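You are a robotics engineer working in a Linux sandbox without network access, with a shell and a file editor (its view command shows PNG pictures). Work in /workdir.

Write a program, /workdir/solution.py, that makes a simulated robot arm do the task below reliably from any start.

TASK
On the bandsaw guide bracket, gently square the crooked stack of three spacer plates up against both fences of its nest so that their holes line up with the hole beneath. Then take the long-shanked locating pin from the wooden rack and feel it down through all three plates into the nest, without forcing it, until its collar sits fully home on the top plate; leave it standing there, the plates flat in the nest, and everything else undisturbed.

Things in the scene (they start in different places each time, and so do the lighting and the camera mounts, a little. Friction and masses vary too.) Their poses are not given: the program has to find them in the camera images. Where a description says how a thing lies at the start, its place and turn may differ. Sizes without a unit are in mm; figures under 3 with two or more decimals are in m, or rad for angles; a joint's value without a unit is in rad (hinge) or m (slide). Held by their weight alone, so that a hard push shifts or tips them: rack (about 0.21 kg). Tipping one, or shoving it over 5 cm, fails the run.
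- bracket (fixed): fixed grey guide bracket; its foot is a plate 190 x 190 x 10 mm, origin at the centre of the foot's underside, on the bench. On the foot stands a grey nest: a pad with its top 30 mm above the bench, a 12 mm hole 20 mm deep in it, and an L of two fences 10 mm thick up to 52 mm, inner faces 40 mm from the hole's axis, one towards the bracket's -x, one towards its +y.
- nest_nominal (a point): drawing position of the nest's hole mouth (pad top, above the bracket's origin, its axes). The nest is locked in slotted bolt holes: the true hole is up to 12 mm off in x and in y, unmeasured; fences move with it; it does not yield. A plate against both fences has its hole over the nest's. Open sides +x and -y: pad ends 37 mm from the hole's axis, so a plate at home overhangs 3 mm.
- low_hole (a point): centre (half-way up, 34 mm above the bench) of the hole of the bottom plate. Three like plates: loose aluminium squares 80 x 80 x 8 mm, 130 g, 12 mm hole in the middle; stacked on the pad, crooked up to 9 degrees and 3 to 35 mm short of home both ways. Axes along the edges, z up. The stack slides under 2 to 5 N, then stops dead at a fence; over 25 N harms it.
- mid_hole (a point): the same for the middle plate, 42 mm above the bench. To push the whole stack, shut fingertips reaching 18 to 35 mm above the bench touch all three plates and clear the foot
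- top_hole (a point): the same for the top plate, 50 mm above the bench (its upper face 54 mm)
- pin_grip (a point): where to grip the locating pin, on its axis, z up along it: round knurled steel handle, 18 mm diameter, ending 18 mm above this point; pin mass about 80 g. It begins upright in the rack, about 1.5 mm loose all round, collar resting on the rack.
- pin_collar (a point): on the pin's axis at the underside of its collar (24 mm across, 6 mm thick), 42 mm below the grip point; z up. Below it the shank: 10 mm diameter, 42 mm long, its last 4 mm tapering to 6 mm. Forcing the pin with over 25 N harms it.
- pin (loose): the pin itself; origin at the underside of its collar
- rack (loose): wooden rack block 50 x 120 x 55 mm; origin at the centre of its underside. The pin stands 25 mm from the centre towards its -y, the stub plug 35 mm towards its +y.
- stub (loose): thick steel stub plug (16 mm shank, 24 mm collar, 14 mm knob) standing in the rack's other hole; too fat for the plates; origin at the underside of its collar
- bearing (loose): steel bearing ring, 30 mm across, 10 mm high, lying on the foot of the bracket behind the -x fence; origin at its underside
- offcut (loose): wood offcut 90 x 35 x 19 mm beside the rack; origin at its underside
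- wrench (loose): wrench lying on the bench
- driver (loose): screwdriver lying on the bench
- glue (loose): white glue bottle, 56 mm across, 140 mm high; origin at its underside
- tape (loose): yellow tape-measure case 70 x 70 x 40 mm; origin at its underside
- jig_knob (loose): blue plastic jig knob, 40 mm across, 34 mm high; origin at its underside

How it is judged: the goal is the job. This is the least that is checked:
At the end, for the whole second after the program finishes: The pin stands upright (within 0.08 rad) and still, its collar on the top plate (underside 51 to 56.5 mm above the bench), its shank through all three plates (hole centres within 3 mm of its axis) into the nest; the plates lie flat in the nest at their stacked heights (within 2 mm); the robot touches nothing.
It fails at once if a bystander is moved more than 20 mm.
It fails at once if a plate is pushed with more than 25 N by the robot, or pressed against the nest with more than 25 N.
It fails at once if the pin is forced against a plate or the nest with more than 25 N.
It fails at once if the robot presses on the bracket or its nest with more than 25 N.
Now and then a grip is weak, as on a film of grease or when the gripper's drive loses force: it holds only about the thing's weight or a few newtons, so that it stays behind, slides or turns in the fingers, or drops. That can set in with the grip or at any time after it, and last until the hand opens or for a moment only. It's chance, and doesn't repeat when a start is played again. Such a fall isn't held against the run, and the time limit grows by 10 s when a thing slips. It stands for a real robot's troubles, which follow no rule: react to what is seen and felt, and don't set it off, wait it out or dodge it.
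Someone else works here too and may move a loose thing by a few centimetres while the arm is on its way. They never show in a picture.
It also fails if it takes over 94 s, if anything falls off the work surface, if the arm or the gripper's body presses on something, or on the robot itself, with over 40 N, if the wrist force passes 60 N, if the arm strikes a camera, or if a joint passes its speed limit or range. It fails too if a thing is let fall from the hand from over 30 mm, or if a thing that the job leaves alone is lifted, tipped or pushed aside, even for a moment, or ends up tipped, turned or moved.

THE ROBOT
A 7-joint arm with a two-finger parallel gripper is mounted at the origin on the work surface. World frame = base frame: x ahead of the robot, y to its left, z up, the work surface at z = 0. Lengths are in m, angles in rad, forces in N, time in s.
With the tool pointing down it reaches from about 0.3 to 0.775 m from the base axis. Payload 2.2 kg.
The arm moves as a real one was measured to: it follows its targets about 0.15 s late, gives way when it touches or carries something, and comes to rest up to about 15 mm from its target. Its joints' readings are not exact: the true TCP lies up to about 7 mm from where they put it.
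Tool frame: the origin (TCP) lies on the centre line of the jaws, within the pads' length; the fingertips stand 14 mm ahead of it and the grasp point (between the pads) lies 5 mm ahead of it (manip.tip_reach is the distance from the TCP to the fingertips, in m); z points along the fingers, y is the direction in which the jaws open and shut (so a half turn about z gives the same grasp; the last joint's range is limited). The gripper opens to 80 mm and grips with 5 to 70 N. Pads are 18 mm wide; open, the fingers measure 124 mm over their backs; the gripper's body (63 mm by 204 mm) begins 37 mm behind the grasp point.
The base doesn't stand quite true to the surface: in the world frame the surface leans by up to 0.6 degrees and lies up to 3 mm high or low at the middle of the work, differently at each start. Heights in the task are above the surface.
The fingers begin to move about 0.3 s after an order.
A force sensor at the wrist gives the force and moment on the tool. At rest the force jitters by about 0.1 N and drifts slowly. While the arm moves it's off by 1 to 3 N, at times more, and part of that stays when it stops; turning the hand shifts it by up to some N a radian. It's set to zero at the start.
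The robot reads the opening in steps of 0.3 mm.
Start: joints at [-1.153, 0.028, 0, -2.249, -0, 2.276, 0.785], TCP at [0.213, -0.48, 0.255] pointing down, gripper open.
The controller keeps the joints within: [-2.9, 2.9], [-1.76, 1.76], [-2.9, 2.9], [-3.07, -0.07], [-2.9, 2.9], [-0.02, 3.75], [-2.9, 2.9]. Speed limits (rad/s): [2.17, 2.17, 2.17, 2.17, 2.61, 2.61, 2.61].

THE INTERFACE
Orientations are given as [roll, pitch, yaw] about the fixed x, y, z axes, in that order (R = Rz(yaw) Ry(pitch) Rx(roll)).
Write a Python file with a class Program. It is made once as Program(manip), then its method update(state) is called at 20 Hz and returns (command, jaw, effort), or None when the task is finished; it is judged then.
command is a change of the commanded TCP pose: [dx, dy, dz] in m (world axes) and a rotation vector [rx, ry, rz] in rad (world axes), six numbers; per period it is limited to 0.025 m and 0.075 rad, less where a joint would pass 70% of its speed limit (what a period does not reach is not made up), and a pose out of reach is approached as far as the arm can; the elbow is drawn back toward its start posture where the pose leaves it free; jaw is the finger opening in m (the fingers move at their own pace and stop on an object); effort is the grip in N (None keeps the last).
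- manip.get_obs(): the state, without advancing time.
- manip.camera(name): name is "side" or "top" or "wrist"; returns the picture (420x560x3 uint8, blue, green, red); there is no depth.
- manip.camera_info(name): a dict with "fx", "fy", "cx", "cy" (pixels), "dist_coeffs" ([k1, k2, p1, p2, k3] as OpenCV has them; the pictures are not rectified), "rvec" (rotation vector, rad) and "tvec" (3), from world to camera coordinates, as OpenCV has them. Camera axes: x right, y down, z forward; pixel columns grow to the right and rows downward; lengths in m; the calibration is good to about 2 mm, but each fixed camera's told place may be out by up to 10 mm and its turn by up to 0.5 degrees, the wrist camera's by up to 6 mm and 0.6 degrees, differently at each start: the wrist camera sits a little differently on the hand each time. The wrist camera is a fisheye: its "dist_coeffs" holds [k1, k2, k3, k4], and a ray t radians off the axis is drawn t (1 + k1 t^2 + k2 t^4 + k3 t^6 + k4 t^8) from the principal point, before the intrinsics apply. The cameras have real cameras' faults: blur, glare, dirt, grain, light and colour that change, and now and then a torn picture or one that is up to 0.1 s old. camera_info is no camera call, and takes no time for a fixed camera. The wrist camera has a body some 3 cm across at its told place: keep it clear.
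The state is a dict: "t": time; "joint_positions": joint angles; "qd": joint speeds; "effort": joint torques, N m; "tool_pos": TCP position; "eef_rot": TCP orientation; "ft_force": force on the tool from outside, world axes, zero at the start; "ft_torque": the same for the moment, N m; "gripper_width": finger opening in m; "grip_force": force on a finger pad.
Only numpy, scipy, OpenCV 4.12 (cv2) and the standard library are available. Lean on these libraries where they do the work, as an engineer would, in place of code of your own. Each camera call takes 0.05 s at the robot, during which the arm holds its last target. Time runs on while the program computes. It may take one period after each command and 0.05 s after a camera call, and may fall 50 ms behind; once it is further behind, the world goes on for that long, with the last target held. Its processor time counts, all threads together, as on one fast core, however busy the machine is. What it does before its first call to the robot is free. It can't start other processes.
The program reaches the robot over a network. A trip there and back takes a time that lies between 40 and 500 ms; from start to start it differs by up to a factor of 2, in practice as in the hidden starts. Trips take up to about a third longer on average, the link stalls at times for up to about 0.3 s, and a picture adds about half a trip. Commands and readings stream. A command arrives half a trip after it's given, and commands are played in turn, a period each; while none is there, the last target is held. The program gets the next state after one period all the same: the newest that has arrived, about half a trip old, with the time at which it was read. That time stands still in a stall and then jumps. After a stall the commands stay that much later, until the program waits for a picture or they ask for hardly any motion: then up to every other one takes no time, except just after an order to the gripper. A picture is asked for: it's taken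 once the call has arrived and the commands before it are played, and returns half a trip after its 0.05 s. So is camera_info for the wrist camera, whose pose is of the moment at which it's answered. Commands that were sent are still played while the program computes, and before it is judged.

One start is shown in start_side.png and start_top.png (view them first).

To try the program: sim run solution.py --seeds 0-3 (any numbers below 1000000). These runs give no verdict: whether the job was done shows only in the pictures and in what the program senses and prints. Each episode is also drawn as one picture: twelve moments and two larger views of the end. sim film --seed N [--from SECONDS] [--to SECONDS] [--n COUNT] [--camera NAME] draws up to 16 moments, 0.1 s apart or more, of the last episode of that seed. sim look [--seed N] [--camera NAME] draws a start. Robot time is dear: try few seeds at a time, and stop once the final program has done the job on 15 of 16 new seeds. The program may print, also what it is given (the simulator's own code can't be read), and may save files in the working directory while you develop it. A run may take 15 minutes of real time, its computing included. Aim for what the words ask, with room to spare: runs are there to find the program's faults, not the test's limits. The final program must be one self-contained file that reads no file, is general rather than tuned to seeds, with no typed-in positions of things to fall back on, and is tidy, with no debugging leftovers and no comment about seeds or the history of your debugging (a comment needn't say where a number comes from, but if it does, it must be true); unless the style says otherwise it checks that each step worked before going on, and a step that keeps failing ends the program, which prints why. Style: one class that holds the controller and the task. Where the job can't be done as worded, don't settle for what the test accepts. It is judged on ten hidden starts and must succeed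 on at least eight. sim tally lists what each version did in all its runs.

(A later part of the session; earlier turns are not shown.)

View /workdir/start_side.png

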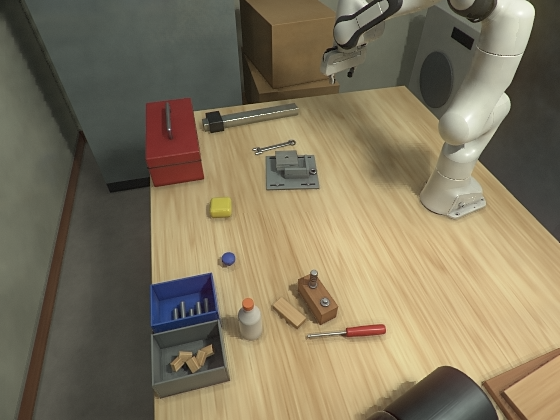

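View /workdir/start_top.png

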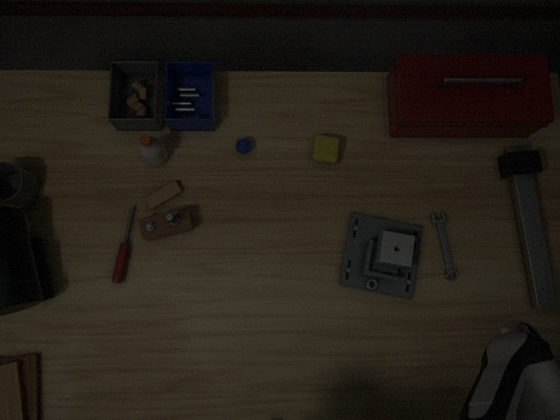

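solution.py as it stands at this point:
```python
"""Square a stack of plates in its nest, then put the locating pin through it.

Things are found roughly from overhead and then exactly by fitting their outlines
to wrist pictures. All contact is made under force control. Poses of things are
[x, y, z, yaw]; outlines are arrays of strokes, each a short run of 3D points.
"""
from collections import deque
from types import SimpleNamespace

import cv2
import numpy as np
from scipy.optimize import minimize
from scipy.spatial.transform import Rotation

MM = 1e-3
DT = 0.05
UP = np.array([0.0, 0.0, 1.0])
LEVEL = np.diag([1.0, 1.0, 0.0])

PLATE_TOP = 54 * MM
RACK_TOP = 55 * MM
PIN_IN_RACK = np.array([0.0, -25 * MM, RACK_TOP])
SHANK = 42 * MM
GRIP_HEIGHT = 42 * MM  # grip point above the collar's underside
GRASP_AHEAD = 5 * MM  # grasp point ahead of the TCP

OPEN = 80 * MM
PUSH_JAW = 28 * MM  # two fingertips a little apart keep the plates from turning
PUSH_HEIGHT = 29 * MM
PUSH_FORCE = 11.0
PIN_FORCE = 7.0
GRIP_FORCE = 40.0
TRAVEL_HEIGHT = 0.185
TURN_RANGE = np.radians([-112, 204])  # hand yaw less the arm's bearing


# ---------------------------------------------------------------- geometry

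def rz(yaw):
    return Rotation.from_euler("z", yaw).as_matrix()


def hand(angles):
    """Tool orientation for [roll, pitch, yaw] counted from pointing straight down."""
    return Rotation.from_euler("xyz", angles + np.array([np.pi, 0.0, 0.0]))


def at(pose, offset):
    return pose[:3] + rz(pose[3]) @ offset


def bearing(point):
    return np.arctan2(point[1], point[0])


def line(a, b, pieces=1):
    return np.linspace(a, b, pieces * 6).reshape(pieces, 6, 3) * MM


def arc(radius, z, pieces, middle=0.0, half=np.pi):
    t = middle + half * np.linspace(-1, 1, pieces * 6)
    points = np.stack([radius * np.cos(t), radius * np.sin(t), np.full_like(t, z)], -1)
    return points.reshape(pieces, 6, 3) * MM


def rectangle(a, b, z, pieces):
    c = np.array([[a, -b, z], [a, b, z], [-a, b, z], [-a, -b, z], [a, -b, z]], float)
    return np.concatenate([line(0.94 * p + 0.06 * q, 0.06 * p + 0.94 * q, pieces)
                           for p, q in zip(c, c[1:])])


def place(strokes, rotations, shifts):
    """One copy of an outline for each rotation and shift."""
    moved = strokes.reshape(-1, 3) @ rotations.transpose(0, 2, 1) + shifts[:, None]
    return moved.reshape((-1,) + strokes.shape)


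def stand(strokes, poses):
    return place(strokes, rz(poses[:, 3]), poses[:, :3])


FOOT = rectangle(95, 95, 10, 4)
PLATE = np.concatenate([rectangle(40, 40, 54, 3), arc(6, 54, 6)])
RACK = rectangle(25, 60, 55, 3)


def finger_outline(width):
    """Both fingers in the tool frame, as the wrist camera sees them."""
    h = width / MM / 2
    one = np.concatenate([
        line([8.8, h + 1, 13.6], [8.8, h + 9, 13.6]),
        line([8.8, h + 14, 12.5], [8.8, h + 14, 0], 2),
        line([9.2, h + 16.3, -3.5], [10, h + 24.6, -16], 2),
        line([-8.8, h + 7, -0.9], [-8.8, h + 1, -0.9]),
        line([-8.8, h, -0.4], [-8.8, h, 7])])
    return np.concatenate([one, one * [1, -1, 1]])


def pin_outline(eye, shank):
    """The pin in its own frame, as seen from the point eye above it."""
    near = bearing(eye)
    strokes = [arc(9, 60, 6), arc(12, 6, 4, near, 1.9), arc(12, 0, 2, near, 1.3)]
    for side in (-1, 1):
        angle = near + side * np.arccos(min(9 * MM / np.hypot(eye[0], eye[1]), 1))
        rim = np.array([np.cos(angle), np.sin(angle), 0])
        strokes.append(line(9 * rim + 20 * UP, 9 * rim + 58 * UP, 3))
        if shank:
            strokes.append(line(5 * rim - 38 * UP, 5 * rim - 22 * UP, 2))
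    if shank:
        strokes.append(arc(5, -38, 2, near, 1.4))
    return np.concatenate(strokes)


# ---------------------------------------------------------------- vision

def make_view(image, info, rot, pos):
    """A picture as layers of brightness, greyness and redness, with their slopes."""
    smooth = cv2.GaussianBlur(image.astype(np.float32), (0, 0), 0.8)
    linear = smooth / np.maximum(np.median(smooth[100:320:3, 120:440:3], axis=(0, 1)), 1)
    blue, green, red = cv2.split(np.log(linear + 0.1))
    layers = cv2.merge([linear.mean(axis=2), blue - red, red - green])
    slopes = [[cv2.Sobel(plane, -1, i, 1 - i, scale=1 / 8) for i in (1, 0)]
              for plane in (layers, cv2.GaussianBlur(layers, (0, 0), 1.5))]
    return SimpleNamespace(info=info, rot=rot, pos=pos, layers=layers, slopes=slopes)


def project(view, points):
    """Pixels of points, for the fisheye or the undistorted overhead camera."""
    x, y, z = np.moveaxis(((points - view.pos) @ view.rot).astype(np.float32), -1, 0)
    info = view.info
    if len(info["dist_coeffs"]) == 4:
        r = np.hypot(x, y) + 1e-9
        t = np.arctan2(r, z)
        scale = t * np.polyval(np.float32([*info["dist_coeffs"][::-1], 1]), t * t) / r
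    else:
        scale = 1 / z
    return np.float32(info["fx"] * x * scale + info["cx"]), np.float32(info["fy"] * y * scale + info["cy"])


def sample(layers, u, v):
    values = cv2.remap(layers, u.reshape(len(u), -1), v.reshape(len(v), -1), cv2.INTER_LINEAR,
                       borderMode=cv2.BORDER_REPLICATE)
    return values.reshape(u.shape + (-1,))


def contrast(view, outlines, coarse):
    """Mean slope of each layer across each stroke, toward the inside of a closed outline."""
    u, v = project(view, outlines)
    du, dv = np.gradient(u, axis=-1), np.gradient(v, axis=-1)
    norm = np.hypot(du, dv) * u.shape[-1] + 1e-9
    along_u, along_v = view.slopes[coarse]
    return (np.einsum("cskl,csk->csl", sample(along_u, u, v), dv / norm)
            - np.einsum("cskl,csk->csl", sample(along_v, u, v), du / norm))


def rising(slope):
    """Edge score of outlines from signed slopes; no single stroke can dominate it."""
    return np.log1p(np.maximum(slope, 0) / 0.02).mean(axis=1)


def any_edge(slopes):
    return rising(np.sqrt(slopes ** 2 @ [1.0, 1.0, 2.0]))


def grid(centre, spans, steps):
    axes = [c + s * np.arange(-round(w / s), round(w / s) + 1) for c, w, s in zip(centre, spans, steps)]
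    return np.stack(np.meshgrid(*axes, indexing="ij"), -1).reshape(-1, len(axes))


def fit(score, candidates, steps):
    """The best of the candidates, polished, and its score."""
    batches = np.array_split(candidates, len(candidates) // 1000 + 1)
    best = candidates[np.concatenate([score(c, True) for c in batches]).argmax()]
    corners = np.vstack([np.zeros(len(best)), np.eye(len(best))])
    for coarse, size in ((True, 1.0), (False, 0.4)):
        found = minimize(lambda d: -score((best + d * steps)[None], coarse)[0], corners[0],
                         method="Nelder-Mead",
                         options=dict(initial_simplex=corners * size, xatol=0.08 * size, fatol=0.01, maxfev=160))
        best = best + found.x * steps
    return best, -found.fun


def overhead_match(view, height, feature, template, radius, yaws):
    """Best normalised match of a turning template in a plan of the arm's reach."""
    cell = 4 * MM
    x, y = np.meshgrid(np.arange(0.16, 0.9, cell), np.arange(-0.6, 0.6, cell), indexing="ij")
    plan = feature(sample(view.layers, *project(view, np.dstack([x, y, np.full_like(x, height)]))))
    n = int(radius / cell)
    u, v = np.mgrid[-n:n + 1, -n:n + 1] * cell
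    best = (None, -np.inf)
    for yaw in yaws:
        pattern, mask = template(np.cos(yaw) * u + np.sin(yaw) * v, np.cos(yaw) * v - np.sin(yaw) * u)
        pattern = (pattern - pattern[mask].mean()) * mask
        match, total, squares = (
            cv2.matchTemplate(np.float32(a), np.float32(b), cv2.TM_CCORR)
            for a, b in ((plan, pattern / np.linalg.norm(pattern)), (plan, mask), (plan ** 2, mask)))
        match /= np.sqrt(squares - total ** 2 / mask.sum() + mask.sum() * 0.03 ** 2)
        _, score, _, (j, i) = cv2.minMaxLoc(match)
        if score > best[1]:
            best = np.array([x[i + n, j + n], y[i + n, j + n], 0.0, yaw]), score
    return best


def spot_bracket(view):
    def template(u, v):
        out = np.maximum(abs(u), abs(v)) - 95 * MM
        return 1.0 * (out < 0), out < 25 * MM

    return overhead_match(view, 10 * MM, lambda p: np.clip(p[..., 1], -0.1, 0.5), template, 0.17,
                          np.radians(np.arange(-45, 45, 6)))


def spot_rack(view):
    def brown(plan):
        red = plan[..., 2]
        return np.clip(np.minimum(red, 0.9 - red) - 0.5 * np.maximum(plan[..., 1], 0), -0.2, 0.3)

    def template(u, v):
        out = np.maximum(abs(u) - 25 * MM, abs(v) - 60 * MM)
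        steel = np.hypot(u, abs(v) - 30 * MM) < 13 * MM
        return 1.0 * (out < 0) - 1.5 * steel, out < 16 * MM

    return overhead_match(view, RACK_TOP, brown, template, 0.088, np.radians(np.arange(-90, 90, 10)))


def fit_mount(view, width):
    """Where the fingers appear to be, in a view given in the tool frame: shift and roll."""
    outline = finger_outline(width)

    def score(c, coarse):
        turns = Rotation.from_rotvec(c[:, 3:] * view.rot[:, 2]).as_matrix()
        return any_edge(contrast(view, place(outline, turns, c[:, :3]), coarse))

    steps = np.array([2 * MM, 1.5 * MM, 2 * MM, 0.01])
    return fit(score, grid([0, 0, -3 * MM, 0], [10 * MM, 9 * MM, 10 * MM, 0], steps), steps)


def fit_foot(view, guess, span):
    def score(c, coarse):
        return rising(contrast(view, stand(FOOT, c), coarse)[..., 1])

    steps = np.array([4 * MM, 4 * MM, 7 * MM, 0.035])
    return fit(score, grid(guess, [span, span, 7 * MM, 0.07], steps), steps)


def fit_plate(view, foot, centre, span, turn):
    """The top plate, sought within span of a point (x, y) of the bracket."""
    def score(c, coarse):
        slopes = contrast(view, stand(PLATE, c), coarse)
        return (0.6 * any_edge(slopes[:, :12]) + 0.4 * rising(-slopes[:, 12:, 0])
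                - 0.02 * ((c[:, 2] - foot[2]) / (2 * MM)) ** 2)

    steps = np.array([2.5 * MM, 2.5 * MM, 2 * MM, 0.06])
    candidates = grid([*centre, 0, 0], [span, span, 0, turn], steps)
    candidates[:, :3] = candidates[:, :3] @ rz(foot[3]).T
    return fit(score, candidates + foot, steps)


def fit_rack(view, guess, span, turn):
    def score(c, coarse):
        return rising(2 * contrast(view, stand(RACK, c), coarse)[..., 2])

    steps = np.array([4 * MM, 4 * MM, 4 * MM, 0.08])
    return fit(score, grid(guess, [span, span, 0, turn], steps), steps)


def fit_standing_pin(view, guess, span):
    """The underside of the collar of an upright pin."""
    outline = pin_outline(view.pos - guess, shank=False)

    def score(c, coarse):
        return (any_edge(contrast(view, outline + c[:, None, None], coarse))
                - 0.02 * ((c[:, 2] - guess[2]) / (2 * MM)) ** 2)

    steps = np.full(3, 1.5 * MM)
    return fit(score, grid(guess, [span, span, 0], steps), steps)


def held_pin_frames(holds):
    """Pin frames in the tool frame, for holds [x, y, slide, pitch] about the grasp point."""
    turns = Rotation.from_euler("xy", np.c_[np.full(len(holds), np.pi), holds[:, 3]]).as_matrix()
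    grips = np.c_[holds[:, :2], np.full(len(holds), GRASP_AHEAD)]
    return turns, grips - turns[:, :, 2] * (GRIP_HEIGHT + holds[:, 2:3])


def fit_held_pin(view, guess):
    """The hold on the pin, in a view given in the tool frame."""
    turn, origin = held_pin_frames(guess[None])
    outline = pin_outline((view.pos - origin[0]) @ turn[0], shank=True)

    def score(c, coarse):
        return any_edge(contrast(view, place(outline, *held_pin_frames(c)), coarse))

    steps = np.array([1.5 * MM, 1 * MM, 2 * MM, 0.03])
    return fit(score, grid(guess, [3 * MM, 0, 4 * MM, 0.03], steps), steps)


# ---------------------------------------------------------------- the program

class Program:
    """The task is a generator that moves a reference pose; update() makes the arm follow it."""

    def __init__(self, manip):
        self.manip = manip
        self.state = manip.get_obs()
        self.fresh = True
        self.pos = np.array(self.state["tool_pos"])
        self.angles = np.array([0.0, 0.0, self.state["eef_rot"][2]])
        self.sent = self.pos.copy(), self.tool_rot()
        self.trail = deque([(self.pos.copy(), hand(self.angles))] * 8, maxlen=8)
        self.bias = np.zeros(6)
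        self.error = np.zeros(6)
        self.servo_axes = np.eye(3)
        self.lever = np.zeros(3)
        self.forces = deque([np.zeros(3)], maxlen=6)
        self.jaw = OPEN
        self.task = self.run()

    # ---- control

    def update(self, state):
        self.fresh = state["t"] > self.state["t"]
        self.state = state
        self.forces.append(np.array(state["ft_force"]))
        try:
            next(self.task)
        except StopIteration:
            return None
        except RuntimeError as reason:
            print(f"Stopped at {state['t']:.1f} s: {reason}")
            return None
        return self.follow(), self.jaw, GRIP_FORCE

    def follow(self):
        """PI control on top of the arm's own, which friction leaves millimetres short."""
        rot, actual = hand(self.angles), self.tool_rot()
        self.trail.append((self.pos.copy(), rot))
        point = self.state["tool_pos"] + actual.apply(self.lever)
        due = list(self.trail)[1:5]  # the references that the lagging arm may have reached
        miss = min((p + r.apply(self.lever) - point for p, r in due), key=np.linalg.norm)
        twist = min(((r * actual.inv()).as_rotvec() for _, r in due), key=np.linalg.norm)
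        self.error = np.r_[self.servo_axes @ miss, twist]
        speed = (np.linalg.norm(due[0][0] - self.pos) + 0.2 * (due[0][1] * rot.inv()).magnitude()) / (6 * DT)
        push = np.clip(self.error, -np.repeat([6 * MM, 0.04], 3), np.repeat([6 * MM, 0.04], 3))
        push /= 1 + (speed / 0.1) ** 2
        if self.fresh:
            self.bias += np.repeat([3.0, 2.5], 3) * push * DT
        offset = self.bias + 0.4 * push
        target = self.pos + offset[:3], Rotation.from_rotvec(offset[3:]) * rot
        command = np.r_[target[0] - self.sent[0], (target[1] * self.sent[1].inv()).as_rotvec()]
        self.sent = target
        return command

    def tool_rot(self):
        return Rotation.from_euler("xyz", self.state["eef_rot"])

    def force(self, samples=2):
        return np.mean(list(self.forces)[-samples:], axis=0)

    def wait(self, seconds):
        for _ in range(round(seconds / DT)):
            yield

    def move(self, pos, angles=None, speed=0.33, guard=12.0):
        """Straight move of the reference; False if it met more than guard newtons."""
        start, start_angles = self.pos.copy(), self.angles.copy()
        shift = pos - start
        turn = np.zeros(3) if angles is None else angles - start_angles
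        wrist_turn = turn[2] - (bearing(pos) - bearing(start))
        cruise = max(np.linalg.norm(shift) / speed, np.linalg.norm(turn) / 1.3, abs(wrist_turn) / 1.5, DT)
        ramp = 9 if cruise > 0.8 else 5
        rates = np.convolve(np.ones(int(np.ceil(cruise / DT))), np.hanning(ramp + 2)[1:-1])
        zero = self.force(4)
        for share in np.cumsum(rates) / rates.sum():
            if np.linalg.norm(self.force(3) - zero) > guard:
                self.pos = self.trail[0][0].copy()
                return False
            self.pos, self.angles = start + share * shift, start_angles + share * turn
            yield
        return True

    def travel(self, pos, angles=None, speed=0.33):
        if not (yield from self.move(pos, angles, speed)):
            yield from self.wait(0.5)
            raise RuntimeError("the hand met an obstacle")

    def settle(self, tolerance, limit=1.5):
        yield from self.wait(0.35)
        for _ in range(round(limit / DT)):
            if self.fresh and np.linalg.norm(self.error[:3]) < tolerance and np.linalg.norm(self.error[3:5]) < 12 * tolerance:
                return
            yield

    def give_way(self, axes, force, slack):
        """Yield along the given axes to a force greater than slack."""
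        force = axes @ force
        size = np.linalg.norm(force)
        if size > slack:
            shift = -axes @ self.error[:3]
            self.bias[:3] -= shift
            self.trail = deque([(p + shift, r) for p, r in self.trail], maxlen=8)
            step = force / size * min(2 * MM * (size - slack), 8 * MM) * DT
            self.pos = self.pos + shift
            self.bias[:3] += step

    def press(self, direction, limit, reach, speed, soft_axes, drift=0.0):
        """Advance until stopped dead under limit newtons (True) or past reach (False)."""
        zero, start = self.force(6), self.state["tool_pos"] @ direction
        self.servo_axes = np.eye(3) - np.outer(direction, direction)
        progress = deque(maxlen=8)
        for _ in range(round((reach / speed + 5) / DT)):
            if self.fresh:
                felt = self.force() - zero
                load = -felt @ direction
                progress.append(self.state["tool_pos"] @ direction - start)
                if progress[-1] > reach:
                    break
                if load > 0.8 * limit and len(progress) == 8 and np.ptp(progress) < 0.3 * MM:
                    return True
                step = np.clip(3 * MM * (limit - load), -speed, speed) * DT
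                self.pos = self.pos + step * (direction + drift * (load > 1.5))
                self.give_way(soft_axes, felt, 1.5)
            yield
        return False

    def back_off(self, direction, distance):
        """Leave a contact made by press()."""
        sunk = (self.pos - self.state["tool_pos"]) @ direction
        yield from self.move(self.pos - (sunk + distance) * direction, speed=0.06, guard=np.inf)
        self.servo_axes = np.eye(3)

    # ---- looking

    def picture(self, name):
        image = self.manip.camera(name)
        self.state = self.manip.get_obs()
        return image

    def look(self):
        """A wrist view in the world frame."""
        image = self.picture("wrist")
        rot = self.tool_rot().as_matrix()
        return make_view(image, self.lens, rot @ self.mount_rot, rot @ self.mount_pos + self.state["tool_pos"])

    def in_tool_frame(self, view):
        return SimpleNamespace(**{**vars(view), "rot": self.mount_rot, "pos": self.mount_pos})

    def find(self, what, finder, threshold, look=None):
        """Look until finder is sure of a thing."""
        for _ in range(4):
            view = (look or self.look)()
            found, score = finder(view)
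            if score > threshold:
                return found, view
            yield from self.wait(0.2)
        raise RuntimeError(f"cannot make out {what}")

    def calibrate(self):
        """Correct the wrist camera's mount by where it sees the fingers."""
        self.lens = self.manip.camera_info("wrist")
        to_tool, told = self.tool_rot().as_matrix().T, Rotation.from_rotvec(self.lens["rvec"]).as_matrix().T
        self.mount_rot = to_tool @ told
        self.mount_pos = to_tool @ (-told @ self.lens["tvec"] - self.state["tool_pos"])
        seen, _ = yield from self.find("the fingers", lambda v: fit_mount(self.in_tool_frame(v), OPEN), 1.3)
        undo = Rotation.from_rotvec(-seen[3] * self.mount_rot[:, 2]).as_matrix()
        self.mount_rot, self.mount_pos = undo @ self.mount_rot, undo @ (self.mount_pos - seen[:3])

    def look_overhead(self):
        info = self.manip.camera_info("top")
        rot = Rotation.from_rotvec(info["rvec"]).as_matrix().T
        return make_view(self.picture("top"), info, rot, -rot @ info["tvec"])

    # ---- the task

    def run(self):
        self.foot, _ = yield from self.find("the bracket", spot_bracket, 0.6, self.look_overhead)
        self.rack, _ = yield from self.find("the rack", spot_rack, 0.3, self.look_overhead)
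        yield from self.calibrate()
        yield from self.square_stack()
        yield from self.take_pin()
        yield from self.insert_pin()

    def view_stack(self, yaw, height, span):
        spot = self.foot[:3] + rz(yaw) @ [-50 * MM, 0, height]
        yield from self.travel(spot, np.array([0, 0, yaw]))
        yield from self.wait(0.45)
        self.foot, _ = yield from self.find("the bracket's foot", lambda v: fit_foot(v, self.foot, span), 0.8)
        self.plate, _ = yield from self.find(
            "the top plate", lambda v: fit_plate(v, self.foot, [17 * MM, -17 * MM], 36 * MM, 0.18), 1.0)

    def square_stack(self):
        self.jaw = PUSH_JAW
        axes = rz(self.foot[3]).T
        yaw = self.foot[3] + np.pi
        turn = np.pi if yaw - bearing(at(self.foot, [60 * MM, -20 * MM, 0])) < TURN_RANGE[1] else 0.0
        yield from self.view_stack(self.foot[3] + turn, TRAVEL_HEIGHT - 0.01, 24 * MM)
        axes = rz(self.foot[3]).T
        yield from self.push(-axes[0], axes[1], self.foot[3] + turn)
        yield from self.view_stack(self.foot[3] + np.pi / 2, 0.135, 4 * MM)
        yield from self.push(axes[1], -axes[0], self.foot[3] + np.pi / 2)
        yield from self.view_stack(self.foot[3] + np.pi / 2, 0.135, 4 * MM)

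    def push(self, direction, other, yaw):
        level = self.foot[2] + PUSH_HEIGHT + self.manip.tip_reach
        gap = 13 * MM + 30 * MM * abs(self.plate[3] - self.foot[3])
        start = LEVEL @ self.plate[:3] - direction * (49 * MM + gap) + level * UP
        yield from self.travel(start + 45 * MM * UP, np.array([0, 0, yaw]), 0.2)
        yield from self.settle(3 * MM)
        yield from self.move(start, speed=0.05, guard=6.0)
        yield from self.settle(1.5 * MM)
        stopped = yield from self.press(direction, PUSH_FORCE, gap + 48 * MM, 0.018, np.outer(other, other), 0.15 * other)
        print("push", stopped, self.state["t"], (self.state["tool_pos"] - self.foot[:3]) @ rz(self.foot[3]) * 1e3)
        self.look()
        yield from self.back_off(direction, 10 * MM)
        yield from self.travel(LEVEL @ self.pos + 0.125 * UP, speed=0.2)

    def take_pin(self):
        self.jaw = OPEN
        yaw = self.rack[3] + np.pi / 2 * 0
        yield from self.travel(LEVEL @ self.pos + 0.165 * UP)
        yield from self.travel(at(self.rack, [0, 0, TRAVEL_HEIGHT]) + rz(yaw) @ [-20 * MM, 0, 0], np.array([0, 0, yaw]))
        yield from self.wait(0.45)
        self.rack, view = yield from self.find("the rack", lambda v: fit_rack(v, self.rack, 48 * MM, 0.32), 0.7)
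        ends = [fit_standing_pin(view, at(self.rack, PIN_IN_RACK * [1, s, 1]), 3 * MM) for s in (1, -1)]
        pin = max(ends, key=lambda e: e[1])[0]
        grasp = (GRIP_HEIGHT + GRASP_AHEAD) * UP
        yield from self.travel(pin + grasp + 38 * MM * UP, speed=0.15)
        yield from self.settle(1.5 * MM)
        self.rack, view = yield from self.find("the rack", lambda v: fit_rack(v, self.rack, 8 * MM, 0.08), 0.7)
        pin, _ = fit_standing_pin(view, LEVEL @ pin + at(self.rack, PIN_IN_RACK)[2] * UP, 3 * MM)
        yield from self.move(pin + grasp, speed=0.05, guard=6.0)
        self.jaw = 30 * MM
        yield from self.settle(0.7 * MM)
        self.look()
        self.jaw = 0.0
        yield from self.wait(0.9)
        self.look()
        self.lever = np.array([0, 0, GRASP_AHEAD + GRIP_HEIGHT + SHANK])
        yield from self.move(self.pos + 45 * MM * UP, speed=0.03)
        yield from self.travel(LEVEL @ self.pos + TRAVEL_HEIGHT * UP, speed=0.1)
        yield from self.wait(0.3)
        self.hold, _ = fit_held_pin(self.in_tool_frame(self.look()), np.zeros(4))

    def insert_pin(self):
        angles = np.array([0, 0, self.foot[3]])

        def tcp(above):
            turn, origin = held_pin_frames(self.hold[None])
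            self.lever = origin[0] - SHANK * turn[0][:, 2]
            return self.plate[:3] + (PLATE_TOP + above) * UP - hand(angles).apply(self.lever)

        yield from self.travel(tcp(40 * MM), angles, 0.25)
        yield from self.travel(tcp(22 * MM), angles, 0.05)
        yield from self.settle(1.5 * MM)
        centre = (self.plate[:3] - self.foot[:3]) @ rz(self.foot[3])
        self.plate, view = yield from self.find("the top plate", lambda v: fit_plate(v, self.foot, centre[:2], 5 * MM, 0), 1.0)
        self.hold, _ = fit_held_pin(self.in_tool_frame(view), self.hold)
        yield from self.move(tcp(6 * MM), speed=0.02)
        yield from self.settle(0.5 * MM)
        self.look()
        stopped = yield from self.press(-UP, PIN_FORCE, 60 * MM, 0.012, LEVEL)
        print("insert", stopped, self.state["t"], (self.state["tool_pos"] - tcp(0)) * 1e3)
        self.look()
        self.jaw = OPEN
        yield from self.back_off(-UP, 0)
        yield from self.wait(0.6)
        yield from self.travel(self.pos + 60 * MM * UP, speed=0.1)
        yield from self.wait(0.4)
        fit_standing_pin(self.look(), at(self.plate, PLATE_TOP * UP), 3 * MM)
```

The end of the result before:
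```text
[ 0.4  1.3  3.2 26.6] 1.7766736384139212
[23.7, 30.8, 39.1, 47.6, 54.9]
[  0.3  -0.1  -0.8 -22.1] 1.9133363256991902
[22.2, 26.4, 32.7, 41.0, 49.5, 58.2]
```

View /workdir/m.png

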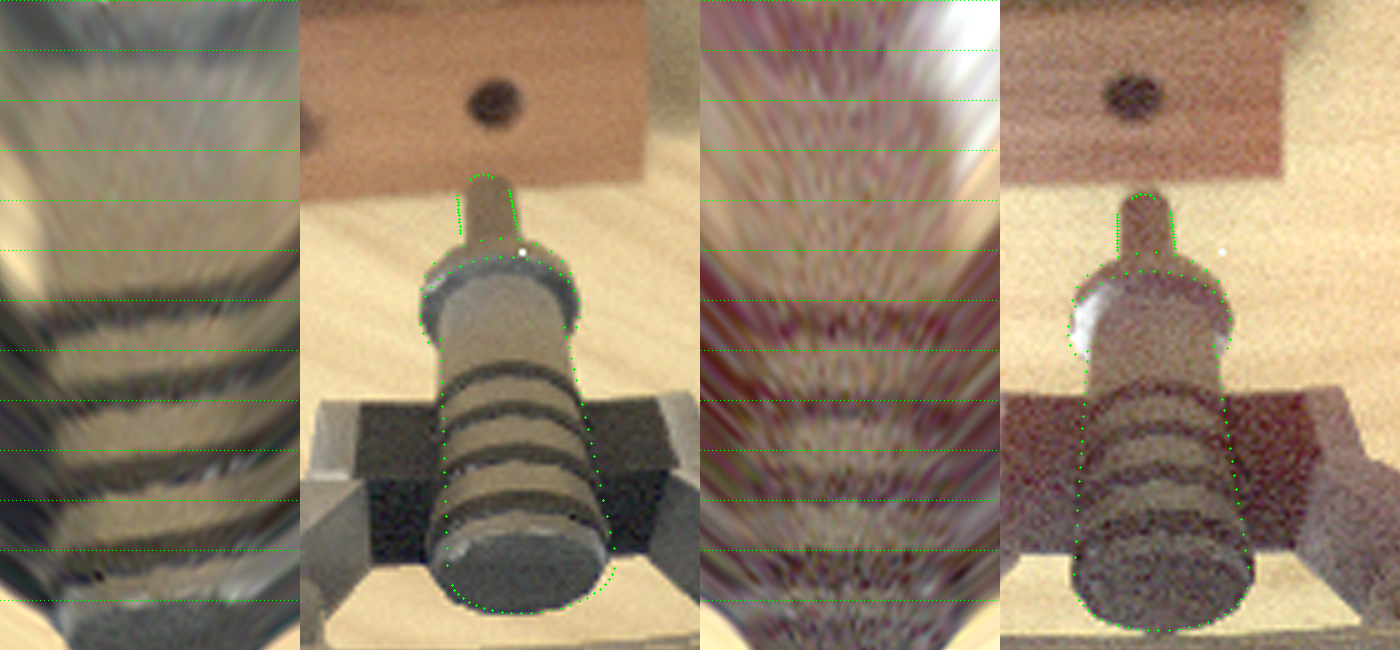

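```bash
cd /workdir; cat > a8.py <<'E'
import pickle,numpy as np,cv2
from solution import *
np.set_printoptions(precision=1,suppress=True,linewidth=200)
def frames(h):
    T=Rotation.from_euler("xy", np.c_[np.pi+h[:,4], h[:, 3]]).as_matrix()
    return T, np.c_[h[:,:2],np.full(len(h),GRASP_AHEAD)]-T[:,:,2]*(GRIP_HEIGHT+h[:,2:3])
out=[]
for s,i,h0 in ((0,15,[.003,0,-.001,0,0]),(0,17,[.003,0,-.001,0,0]),(0,18,[.003,0,-.001,0,0]),(1,15,[.001,0,0,0,0]),(1,17,[.001,0,0,0,0])):
    log,pics,fits=pickle.load(open(f'd/s{s}.pkl','rb'))
    rot,pos=[f for f in fits if f[0]=='fit_held_pin'][0][5]
    v=make_view(pics[i][0],pics[i][1],rot,pos)
    h0=np.array(h0); T,O=frames(h0[None]); eye=(pos-O[0])@T[0]; near=bearing(eye)
    st=[arc(8.7,59.7,4,near+np.pi,1.5),arc(12,6,4,near,1.9),arc(12,0,2,near,1.3),arc(3,-42,1,near,.8)]
    for side in (-1,1):
        a=near+side*1.46; rim=np.array([np.cos(a),np.sin(a),0]); st+=[line(9*rim+12*UP,9*rim+58*UP,3),line(5*rim-38*UP,5*rim-22*UP,2)]
    o=np.concatenate(st); steps=np.array([1*MM,.5*MM,1*MM,.015,.01])
    h=h0
    for r in range(3): h,sc=fit(lambda c,k: any_edge(contrast(v,place(o,*frames(c)),k)),grid(h,[3*MM*(r==0),0,3*MM*(r==0),.03*(r==0),.02*(r==0)],steps),steps)
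    T,O=frames(h[None]); print(h*1e3,sc,(O[0]-SHANK*T[0][:,2])*1e3)
    Z,A=np.meshgrid(np.arange(0,65,.1),near+np.linspace(-1.6,1.6,150),indexing='ij')
    P=np.dstack([9*np.cos(A),9*np.sin(A),Z])*MM@T[0].T+O[0]
    w=cv2.remap(pics[i][0],*project(v,P),cv2.INTER_CUBIC); w=np.clip(w*(110/np.median(w)),0,255).astype('u1'); p=np.gradient(cv2.GaussianBlur(w[:,50:100].mean((1,2))[:,None],(0,0),5)[:,0]); print([(k/10) for k in range(260,600) if p[k]==p[k-35:k+35].min()],[(k/10) for k in range(260,600) if p[k]==p[k-35:k+35].max()])
    w[::50,::4]=(0,255,0); out.append(w)
    B=cv2.resize(pics[i][0],None,fx=5,fy=5,interpolation=cv2.INTER_CUBIC); B=np.clip(B*(130/np.median(B[900:1550,1275:1675])),0,255).astype('u1')
    for a,b in zip(*[x.ravel() for x in project(v,place(o,T,O))]): cv2.circle(B,(int((a+.5)*5),int((b+.5)*5)),1,(0,255,0),-1)
    out.append(B[950:1600,1335:1615])
cv2.imwrite('m.png',np.hstack(out))
E
python3 a8.py
```

View /workdir/m.png

```text
[  2.8   0.2   1.1  -7.4 -26.1] 1.9453896689321963 [ 2.2  2.5 90.1]
[29.6, 38.2, 46.3, 54.4] [33.1, 41.3, 49.8, 57.9]
[  5.   -0.1  -0.2 -17.4 -32.3] 1.8865142359581544 [ 3.5  2.6 88.7]
[31.2, 39.5, 47.5, 55.4] [34.7, 42.7, 50.7, 59.0]
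[ -2.1   0.9   4.7  65.9 -17.6] 1.7666317268418104 [ 3.8  2.5 93.5]
[28.1, 36.2, 44.1, 52.2, 58.9] [31.4, 39.3, 47.3, 55.8]
[  0.4  -0.2  -1.  -16.9  -4.2] 1.9182007670597159 [-1.   0.2 87.9]
[30.3, 38.7, 46.8, 54.6] [27.7, 33.7, 41.8, 50.0, 58.5]
[-1.1  0.1 -0.3 -0.4 -0.6] 1.5301754788381716 [-1.2  0.1 88.7]
[28.8, 37.6, 45.8, 53.6] [32.6, 40.8, 49.2, 57.5]
```

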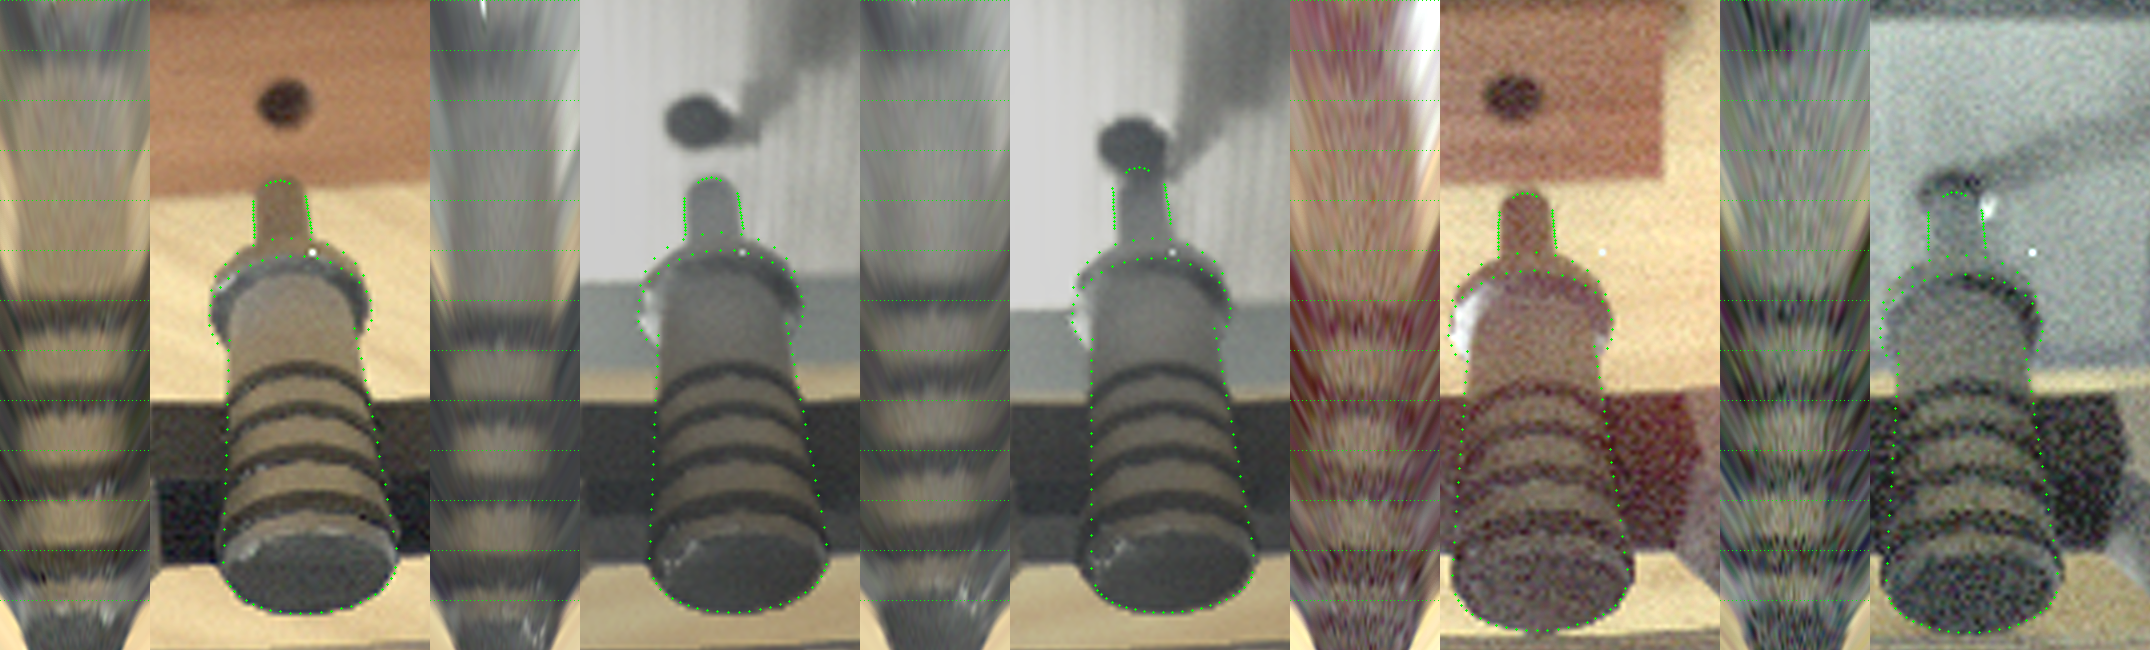

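```bash
cd /workdir; python3 - <<'E'
s=open('solution.py').read()
def between(a,b,new):
    global s
    i=s.index(a); j=s.index(b,i) if b else len(s)
    s=s[:i]+new+s[j:]
def rep(a,b):
    global s
    assert s.count(a)==1,a
    s=s.replace(a,b)
between('def pin_outline','# ---------------------------------------------------------------- vision','''def pin_outline(eye, shank):
    """The pin in its own frame, seen from the point eye; the edges of its four dark rings come first."""
    near = bearing(eye)
    rings = [arc(9, 30.3 + 8 * i, 2, near, 1.1) for i in range(4)]
    rings += [arc(9, 33.7 + 8 * i, 2, near, -1.1) for i in range(4)]
    strokes = [arc(8.7, 59.7, 4, near + np.pi, 1.5), arc(12, 6, 4, near, 1.9), arc(12, 0, 2, near, 1.3)]
    for side in (-1, 1):
        angle = near + side * np.arccos(min(9 * MM / np.hypot(eye[0], eye[1]), 1))
        rim = np.array([np.cos(angle), np.sin(angle), 0])
        strokes.append(line(9 * rim + 12 * UP, 9 * rim + 58 * UP, 3))
        if shank:
            strokes.append(line(5 * rim - 38 * UP, 5 * rim - 22 * UP, 2))
    if shank:
        strokes.append(arc(3, -42, 2, near, 1.0))
    return np.concatenate(rings + strokes)


''')
rep('def grid(centre','''def pin_edges(slopes):
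    return 0.75 * any_edge(slopes[:, 16:]) + 0.25 * rising(-2 * slopes[:, :16, 0])


def grid(centre''')
rep('''                         options=dict(initial_simplex=corners * size, xatol=0.08 * size, fatol=0.01, maxfev=160))''',
'''                         options=dict(initial_simplex=corners * size, xatol=0.08 * size, fatol=0.01,
                                      maxfev=50 * len(best)))''')
rep('''                - 0.02 * ((c[:, 2] - foot[2]) / (2 * MM)) ** 2)''','''                - 0.02 * ((c[:, 2] - foot[2]) / (3 * MM)) ** 2)''')
rep('''        return (any_edge(contrast(view, outline + c''','''        return (pin_edges(contrast(view, outline + c''')
between('def held_pin_frames','# ---------------------------------------------------------------- the program','''def held_pin_frames(holds):
    """Pin frames in the tool frame, for holds [x, y, slide, roll, pitch] about the grasp point."""
    turns = Rotation.from_euler("xy", holds[:, 3:] + [np.pi, 0]).as_matrix()
    grips = np.c_[holds[:, :2], np.full(len(holds), GRASP_AHEAD)]
    return turns, grips - turns[:, :, 2] * (GRIP_HEIGHT + holds[:, 2:3])


def fit_held_pin(view, guess, shank):
    """The hold on the pin, in a view given in the tool frame. It is likely as guessed, but may have slipped."""
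    turn, origin = held_pin_frames(guess[None])
    outline = pin_outline((view.pos - origin[0]) @ turn[0], shank)
    spread = np.array([3 * MM, 2 * MM, 3 * MM, 0.06, 0.05])

    def score(c, coarse):
        likely = np.exp(-0.5 * (((c - guess) / spread) ** 2).sum(axis=1))
        return pin_edges(contrast(view, place(outline, *held_pin_frames(c)), coarse)) + 0.1 * likely

    steps = np.array([1.5 * MM, 0.5 * MM, 1.5 * MM, 0.015, 0.03])
    close = fit(score, grid(guess, [3 * MM, 0, 3 * MM, 0.015, 0.03], steps), steps)
    slipped = fit(score, grid(guess + [0, 0, 5 * MM, 0, 0], [5 * MM, 0, 20 * MM, 0, 0.5], steps * 1.6), steps)
    return slipped if slipped[1] > close[1] + 0.05 else close


''')
between('    def update(self','    def follow','''    def update(self, state):
        stalled = state["t"] <= self.last_reading
        self.state, self.last_reading = state, state["t"]
        if stalled or self.backlog:  # idle commands let the queue drain after a stall of the link
            self.backlog += 1 if stalled else -1
            return np.zeros(6), self.jaw, GRIP_FORCE
        self.forces.append(np.array(state["ft_force"]))
        try:
            next(self.task)
        except StopIteration:
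            return None
        except RuntimeError as reason:
            print(f"Stopped at {state['t']:.1f} s: {reason}.")
            return None
        return self.follow(), self.jaw, GRIP_FORCE

''')
rep('        self.fresh = True\n','        self.last_reading, self.backlog = -np.inf, 0\n')
rep('''        if self.fresh:
            self.bias += np.repeat([3.0, 2.5], 3) * push * DT
''','''        self.bias += np.repeat([2.6, 2.0], 3) * push * DT
''')
rep('list(self.trail)[1:5]','list(self.trail)[:5]')
rep('/ (6 * DT)','/ (7 * DT)')
between('    def settle(','    def give_way','''    def settle(self, tolerance, limit=2.0):
        """Wait until the arm has kept close to the reference for a moment."""
        yield from self.wait(0.25)
        calm = 0
        for _ in range(round(limit / DT)):
            close = np.linalg.norm(self.error[:3]) < tolerance and np.linalg.norm(self.error[3:5]) < 12 * tolerance
            calm = calm + 1 if close else 0
            if calm == 4:
                return
            yield

''')
between('            if self.fresh:\n                felt','    def back_off','''            felt = self.force() - zero
            load = -felt @ direction
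            progress.append(self.state["tool_pos"] @ direction - start)
            if progress[-1] > reach:
                break
            if load > 0.8 * limit and len(progress) == 8 and np.ptp(progress) < 0.3 * MM:
                return True
            step = np.clip(3 * MM * (limit - load), -speed, speed) * DT
            self.pos = self.pos + step * (direction + drift * (load > 0.8))
            self.give_way(soft_axes, felt, 1.5)
            yield
        return False

''')
between('    # ---- the task',None,'''    # ---- the task

    def run(self):
        self.foot, _ = yield from self.find("the bracket", spot_bracket, 0.6, self.look_overhead)
        self.rack, _ = yield from self.find("the rack", spot_rack, 0.3, self.look_overhead)
        yield from self.calibrate()
        yield from self.square_stack()
        for _ in range(4):
            if not (yield from self.take_pin()):
                continue
            if (yield from self.seat_pin()):
                print(f"The pin is home at {self.state['t']:.1f} s.")
                return
        raise RuntimeError("the pin could not be brought home")

    def rise(self, height):
        if self.pos[2] < height:
            yield from self.travel(LEVEL @ self.pos + height * UP, speed=0.2)

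    # ---- the plates

    def in_bracket(self, point):
        return (point[:3] - self.foot[:3]) @ rz(self.foot[3])

    def view_stack(self, yaw, height, span):
        yield from self.travel(self.foot[:3] + rz(yaw) @ [-50 * MM, 0, height], np.array([0, 0, yaw]))
        yield from self.wait(0.5)
        self.foot, view = yield from self.find("the bracket's foot", lambda v: fit_foot(v, self.foot, span), 0.8)
        self.plate, _ = yield from self.find(
            "the top plate", lambda v: fit_plate(v, self.foot, [17 * MM, -17 * MM], 36 * MM, 0.18), 1.1)

    def square_stack(self):
        """Push the stack to one fence and then the other, until it stays against both."""
        self.jaw = PUSH_JAW
        facing = self.foot[3] + np.pi - bearing(at(self.foot, [60 * MM, -20 * MM, 0]))
        first_turn = np.pi if facing < WRIST_REACH else 0.0  # the camera over the plates, if the wrist can
        height, span = TRAVEL_HEIGHT - 10 * MM, 24 * MM
        for _ in range(3):
            yield from self.view_stack(self.foot[3] + first_turn, height, span)
            height, span = 0.135, 4 * MM
            x, y, _ = rz(self.foot[3]).T
            if not (yield from self.push(-x, y, self.foot[3] + first_turn)):
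                continue
            yield from self.view_stack(self.foot[3] + np.pi / 2, height, span)
            before = self.in_bracket(self.plate)
            if not (yield from self.push(y, -x, self.foot[3] + np.pi / 2)):
                continue
            yield from self.view_stack(self.foot[3] + np.pi / 2, height, span)
            after = self.in_bracket(self.plate)
            if after[0] - before[0] < 1.5 * MM and abs(after[:2]).max() < 16 * MM \\
                    and abs(self.plate[3] - self.foot[3]) < 0.03:
                return
        raise RuntimeError("the stack will not square up against the fences")

    def push(self, direction, other_fence, yaw):
        """Push the stack along direction; True if it stopped dead where a fence can be."""
        level = self.foot[2] + PUSH_HEIGHT + self.manip.tip_reach
        gap = 13 * MM + 30 * MM * abs(self.plate[3] - self.foot[3])
        start = LEVEL @ self.plate[:3] - direction * (PUSH_STANDOFF + gap) + level * UP
        yield from self.travel(start + 45 * MM * UP, np.array([0, 0, yaw]), 0.2)
        yield from self.settle(3 * MM)
        home = False
        if (yield from self.move(start, speed=0.05, guard=5.0)):
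            yield from self.settle(2 * MM)
            reach = (self.foot[:3] - start) @ direction - PUSH_STANDOFF + 19 * MM
            stopped = yield from self.press(direction, PUSH_FORCE, reach, 0.018,
                                            np.outer(other_fence, other_fence), 0.15 * other_fence)
            home = stopped and (self.foot[:3] - self.state["tool_pos"]) @ direction < PUSH_STANDOFF + 19 * MM
            yield from self.back_off(direction, 12 * MM)
        yield from self.rise(0.125)
        return home

    # ---- the pin

    def gripping(self):
        return abs(self.state["gripper_width"] - 18 * MM) < 3 * MM

    def set_hold(self, hold):
        """Note how the pin sits in the hand, and steer by its tip from now on."""
        turn, collar = held_pin_frames(hold[None])
        self.hold, self.lever = hold, collar[0] - SHANK * turn[0][:, 2]

    def check_hold(self, shank=True):
        """Measure the hold afresh; False if the pin has gone."""
        for _ in range(3):
            if not self.gripping():
                break
            hold, score = fit_held_pin(self.in_tool_frame(self.look()), self.hold, shank)
            if score > 1.0:
                self.set_hold(hold)
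                return True
            yield from self.wait(0.15)
        return False

    def tip(self):
        return self.state["tool_pos"] + self.tool_rot().apply(self.lever)

    def tcp_for(self, tip, angles=None):
        return tip - hand(self.angles if angles is None else angles).apply(self.lever)

    def upright_angles(self):
        """Hand angles, with the present yaw, that stand the held pin upright."""
        return np.array([-self.hold[3], self.hold[4], self.angles[2]])

    def find_racked_pin(self, view):
        """The pin's collar, at whichever end of the rack it stands."""
        rack, score = fit_rack(view, self.rack, 48 * MM, 0.32)
        if score < 0.7:
            return None, 0.0
        self.rack = rack
        return max((fit_standing_pin(view, at(rack, PIN_IN_RACK * [1, end, 1]), 3 * MM) for end in (1, -1)),
                   key=lambda found: found[1])

    def take_pin(self):
        """Draw the pin from the rack; False if it did not come or is not held firmly."""
        self.jaw, self.lever = GRASP_JAW, np.zeros(3)
        angles = np.array([0, 0, self.rack[3]])
        yield from self.rise(TRAVEL_HEIGHT - 20 * MM)
        yield from self.travel(at(self.rack, [-20 * MM, 0, TRAVEL_HEIGHT]), angles)
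        yield from self.wait(0.5)
        collar, _ = yield from self.find("the pin in the rack", self.find_racked_pin, 1.2)
        grasp = (GRIP_HEIGHT + GRASP_AHEAD) * UP
        for _ in range(3):  # the rack may have been moved meanwhile
            aim = collar
            yield from self.travel(aim + grasp + 40 * MM * UP, np.array([0, 0, self.rack[3]]), 0.12)
            yield from self.settle(2 * MM)
            collar, score = self.find_racked_pin(self.look())
            if score < 1.2:
                return False
            if np.linalg.norm(collar - aim) < 6 * MM:
                break
        if not (yield from self.move(collar + grasp, speed=0.04, guard=5.0)):
            return False
        yield from self.settle(1 * MM)
        seen, score = fit_standing_pin(self.look(), collar, 9 * MM)
        if score < 1.2 or np.linalg.norm(LEVEL @ (seen - collar)) > 4 * MM:
            return False
        self.jaw = 0.0
        yield from self.wait(1.0)
        if not self.gripping() or self.state["grip_force"] < 0.5 * GRIP_FORCE:
            yield from self.let_go()
            return False
        offset = self.tool_rot().inv().apply(collar + grasp - self.state["tool_pos"])
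        self.set_hold(np.array([offset[0], 0, offset[2], 0, 0]))
        grasped = self.hold
        yield from self.move(self.pos + 8 * MM * UP, speed=0.006)  # the joints reverse unevenly
        yield from self.move(self.tcp_for(collar + 3 * MM * UP), speed=0.03)
        yield from self.travel(self.tcp_for(collar + 30 * MM * UP), speed=0.06)
        yield from self.wait(0.3)
        if not (yield from self.check_hold()):
            return False
        return True

    def let_go(self):
        self.jaw = GRASP_JAW
        yield from self.wait(0.8)
        self.lever = np.zeros(3)

    def seat_pin(self):
        """Carry the pin to the stack and put it through; False if it was lost."""
        mouth = at(self.plate, PLATE_TOP * UP)
        angles = self.upright_angles()
        yield from self.travel(self.tcp_for(mouth + 45 * MM * UP, angles), angles, 0.22)
        for attempt in range(4):
            yield from self.travel(self.tcp_for(mouth + 35 * MM * UP), speed=0.03)
            yield from self.settle(2 * MM)
            if not (yield from self.check_hold()):
                return False
            self.plate, _ = yield from self.find(
                "the top plate", lambda v: fit_plate(v, self.foot, self.in_bracket(self.plate)[:2], 5 * MM, 0), 1.1)
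            mouth = at(self.plate, PLATE_TOP * UP)
            angles = self.upright_angles()
            yield from self.move(self.tcp_for(mouth + 6 * MM * UP, angles), angles, speed=0.025, guard=5.0)
            yield from self.settle(0.6 * MM)
            stopped = yield from self.press(-UP, PIN_FORCE, 60 * MM, 0.012, LEVEL)
            yield from self.check_hold(shank=False)
            depth = mouth[2] - self.tip()[2]
            print("insert", stopped, self.state["t"], (self.tip() - mouth) * 1e3)
            yield from self.back_off(-UP, 0)
            if depth > SHANK - 4 * MM:
                yield from self.let_go()
                yield from self.travel(self.pos + 50 * MM * UP, speed=0.1)
                yield from self.wait(0.4)
                fit_standing_pin(self.look(), mouth, 3 * MM)
                return True
        raise RuntimeError("the pin does not go in")
''')
rep('TURN_RANGE = np.radians([-112, 204])  # hand yaw less the arm\'s bearing','WRIST_REACH = np.radians(204)  # greatest hand yaw beyond the arm\'s bearing')
rep('PUSH_HEIGHT =','GRASP_JAW = 56 * MM\nPUSH_STANDOFF = 49 * MM  # TCP to the hole of a plate that the fingers touch\nPUSH_HEIGHT =')
open('solution.py','w').write(s)
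E
cat > a9.py <<'E'
import pickle,numpy as np,cv2,time
from solution import *
np.set_printoptions(precision=1,suppress=True,linewidth=200)
for s,h0 in ((0,[.003,0,-.001,0,0]),(1,[.001,0,0,0,0])):
    log,pics,fits=pickle.load(open(f'd/s{s}.pkl','rb'))
    rot,pos=[f for f in fits if f[0]=='fit_held_pin'][0][5]
    for i in (10,14,15,16,17,18):
      for g in (h0,np.array(h0)+[0,0,-.009,0,.2]):
        v=make_view(pics[i][0],pics[i][1],rot,pos); t=time.time()
        h,sc=fit_held_pin(v,np.array(g),i!=14 and (s,i)!=(1,18)); T,O=held_pin_frames(h[None]); print(s,i,h*1e3,'%.2f'%sc,(O[0]-SHANK*T[0][:,2])*1e3,'%.2f'%(time.time()-t))
    for f in fits:
        if f[0]=='fit_standing_pin':
            v=make_view(*pics[f[1]][:4]); r=fit_standing_pin(v,*f[4]); print(f[1],r[0]*1e3,r[1])
for r,p in ((.1,0),(0,.3),(.03,.5)):
    T,_=held_pin_frames(np.array([[0,0,0,r,p]])); print(1e3*hand(np.array([-r,p,.5])).as_matrix()@T[0][:,2])
E
python3 a9.py
cat > a10.py <<'E'
import pickle,glob,numpy as np,cv2,vis0
from solution import *
info=pickle.load(open(sorted(glob.glob('d/p0*'))[0],'rb'))['top'][1]; rot=Rotation.from_rotvec(info['rvec']).as_matrix().T
for f in sorted(glob.glob('tops/*'))+['start_top.png']:
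    im=cv2.imread(f); v=make_view(im,info,rot,-rot@info['tvec']); b,r=vis0.detect(im,info); B=spot_bracket(v); R=spot_rack(v)
    print(f[-7:-4],'%.2f %.2f | %.0f %.0f %.2f'%(B[1],R[1],1e3*np.hypot(*(B[0][:2]-b[1:3])),1e3*np.hypot(*(R[0][:2]-r[1:3])),R[0][3]-r[3]),end=' ;; ')
E
python3 a10.py
```

```text
0 10 [  14.6   -1.   -21.6  -85.2 -374.4] 0.79 [-8.1  4.3 62.9] 0.26
0 10 [  14.6   -1.   -21.5  -86.4 -373. ] 0.79 [-8.1  4.4 62.9] 0.18
0 14 [  3.4   0.    0.8 -19.6  -6.1] 1.78 [ 2.9  1.7 89.7] 0.15
0 14 [  2.8   0.    1.4 -22.6 -10.6] 1.71 [ 1.9  2.  90.3] 0.19
0 15 [  3.3   0.1   0.7 -26.3  -3.2] 2.06 [ 3.   2.4 89.7] 0.17
0 15 [  2.9   0.1   1.1 -29.2  -2.2] 1.98 [ 2.7  2.6 90. ] 0.17
0 16 [  3.4   0.1   0.6 -36.1   8.1] 1.92 [ 4.1  3.1 89.5] 0.17
0 16 [  1.7   0.4  -3.9  -5.  198. ] 1.57 [17.4  0.8 83.5] 0.18
0 17 [  3.2   0.2   0.9 -28.6   3.4] 2.01 [ 3.5  2.6 89.8] 0.17
0 17 [  1.6   0.4   2.8 -19.7  65.4] 1.79 [ 7.2  2.1 91.6] 0.18
0 18 [  3.4   0.1   0.6 -28.9  -8.6] 1.88 [ 2.7  2.6 89.6] 0.17
0 18 [  2.8  -0.   -4.7 -12.5 205.2] 1.53 [18.9  1.  82.7] 0.17
11 [ 477.4 -145.1   54.6] 1.6451841375287366
11 [447.4 -93.2  54.7] 1.0519418854973592
12 [ 478.7 -143.1   56.1] 1.8348558556482875
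19 [538.6 247.4  57.9] 0.8489484297410147
1 10 [-28.5   0.5  13.9  72.5 386.4] 0.84 [ 8.3 -6.6 95.5] 0.17
1 10 [-24.    9.3  11.7 135.8 352.3] 0.98 [ 8.7 -3.7 94. ] 0.22
1 14 [ -0.2   0.1  -0.6  -1.1 -15.3] 1.76 [-1.4  0.2 88.4] 0.13
1 14 [ -0.1   0.1  -0.8  -1.7 -20.3] 1.68 [-1.8  0.3 88.2] 0.18
1 15 [-0.3 -0.  -0.5 -1.5 -7.8] 1.96 [-0.9  0.1 88.5] 0.15
1 15 [-0.5 -0.  -0.4 -2.2 -6.9] 1.87 [-1.1  0.2 88.6] 0.18
1 16 [-0.1 -0.  -0.7 -7.4  2.1] 1.78 [ 0.1  0.6 88.3] 0.15
1 16 [-0.6  0.1 -0.3 -5.5  5.1] 1.69 [-0.1  0.5 88.7] 0.17
1 17 [ 0.6 -0.1 -1.   6.2 38.1] 1.69 [ 3.7 -0.6 87.9] 0.16
1 17 [ 0.4 -0.1 -0.9  5.3 43.3] 1.62 [ 4.  -0.6 88.1] 0.19
1 18 [-0.3  0.1 -0.3  1.1 -6.1] 1.46 [-0.8  0.  88.7] 0.14
1 18 [ -1.    0.3   0.1 -11.5 -33. ] 1.39 [-3.8  1.3 89. ] 0.17
11 [529.7 241.4  53.9] 1.4697265531956638
11 [533.4 299.2  53.5] 1.296111292030317
12 [528.5 239.9  52.8] 1.7286785781569656
19 [ 524.1 -276.1   54.2] 1.2050867117050166
[  -0.    0. 1000.]
[  -0.    0. 1000.]
[   2.    -3.1 1000. ]
000 0.91 0.76 | 4 6 0.00 ;; 001 0.94 0.63 | 0 8 0.00 ;; 002 0.95 0.55 | 0 4 0.00 ;; 003 0.94 0.38 | 0 214 1.57 ;; 004 0.94 0.54 | 0 6 -0.04 ;; 005 0.95 0.55 | 0 4 -0.04 ;; 006 0.95 0.62 | 0 4 0.04 ;; 007 0.95 0.50 | 0 4 0.04 ;; 008 0.94 0.58 | 0 4 0.00 ;; 009 0.87 0.74 | 0 4 0.00 ;; 010 0.92 0.72 | 0 4 0.04 ;; 011 0.92 0.66 | 0 4 0.09 ;; 012 0.92 0.65 | 0 4 0.00 ;; 013 0.93 0.42 | 0 4 0.04 ;; 014 0.94 0.75 | 0 4 0.09 ;; 015 0.93 0.62 | 0 4 0.00 ;; 016 0.93 0.70 | 4 4 0.00 ;; 017 0.95 0.67 | 4 6 -0.04 ;; 018 0.94 0.52 | 0 6 0.09 ;; 019 0.93 0.60 | 4 6 0.13 ;; 020 0.93 0.66 | 0 6 0.00 ;; 021 0.92 0.72 | 0 4 0.00 ;; 022 0.93 0.54 | 4 4 0.00 ;; 023 0.88 0.63 | 0 0 0.09 ;; 024 0.93 0.57 | 0 6 0.04 ;; 025 0.93 0.47 | 0 0 0.00 ;; 026 0.94 0.56 | 0 4 -0.13 ;; 027 0.94 0.57 | 0 4 -0.04 ;; 028 0.94 0.46 | 0 4 0.00 ;; 029 0.89 0.53 | 0 4 0.17 ;; 030 0.95 0.61 | 0 4 0.09 ;; 031 0.94 0.54 | 0 6 0.17 ;; 032 0.94 0.53 | 0 6 -0.04 ;; 033 0.94 0.65 | 0 4 -0.04 ;; 034 0.93 0.50 | 0 4 -0.09 ;; 035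 0.94 0.59 | 0 4 -0.09 ;; 036 0.93 0.75 | 4 6 -0.04 ;; 037 0.94 0.51 | 0 6 -0.04 ;; 038 0.94 0.45 | 0 6 0.00 ;; 039 0.90 0.62 | 0 4 0.00 ;; 040 0.95 0.54 | 0 6 0.09 ;; 041 0.93 0.53 | 0 0 -0.04 ;; 042 0.93 0.61 | 0 0 0.00 ;; 043 0.94 0.51 | 0 4 0.04 ;; 044 0.94 0.72 | 0 0 0.04 ;; 045 0.95 0.65 | 0 4 0.04 ;; 046 0.94 0.62 | 0 4 0.04 ;; 047 0.89 0.57 | 0 4 0.04 ;; top 0.92 0.52 | 0 4 -0.09 ;;
```

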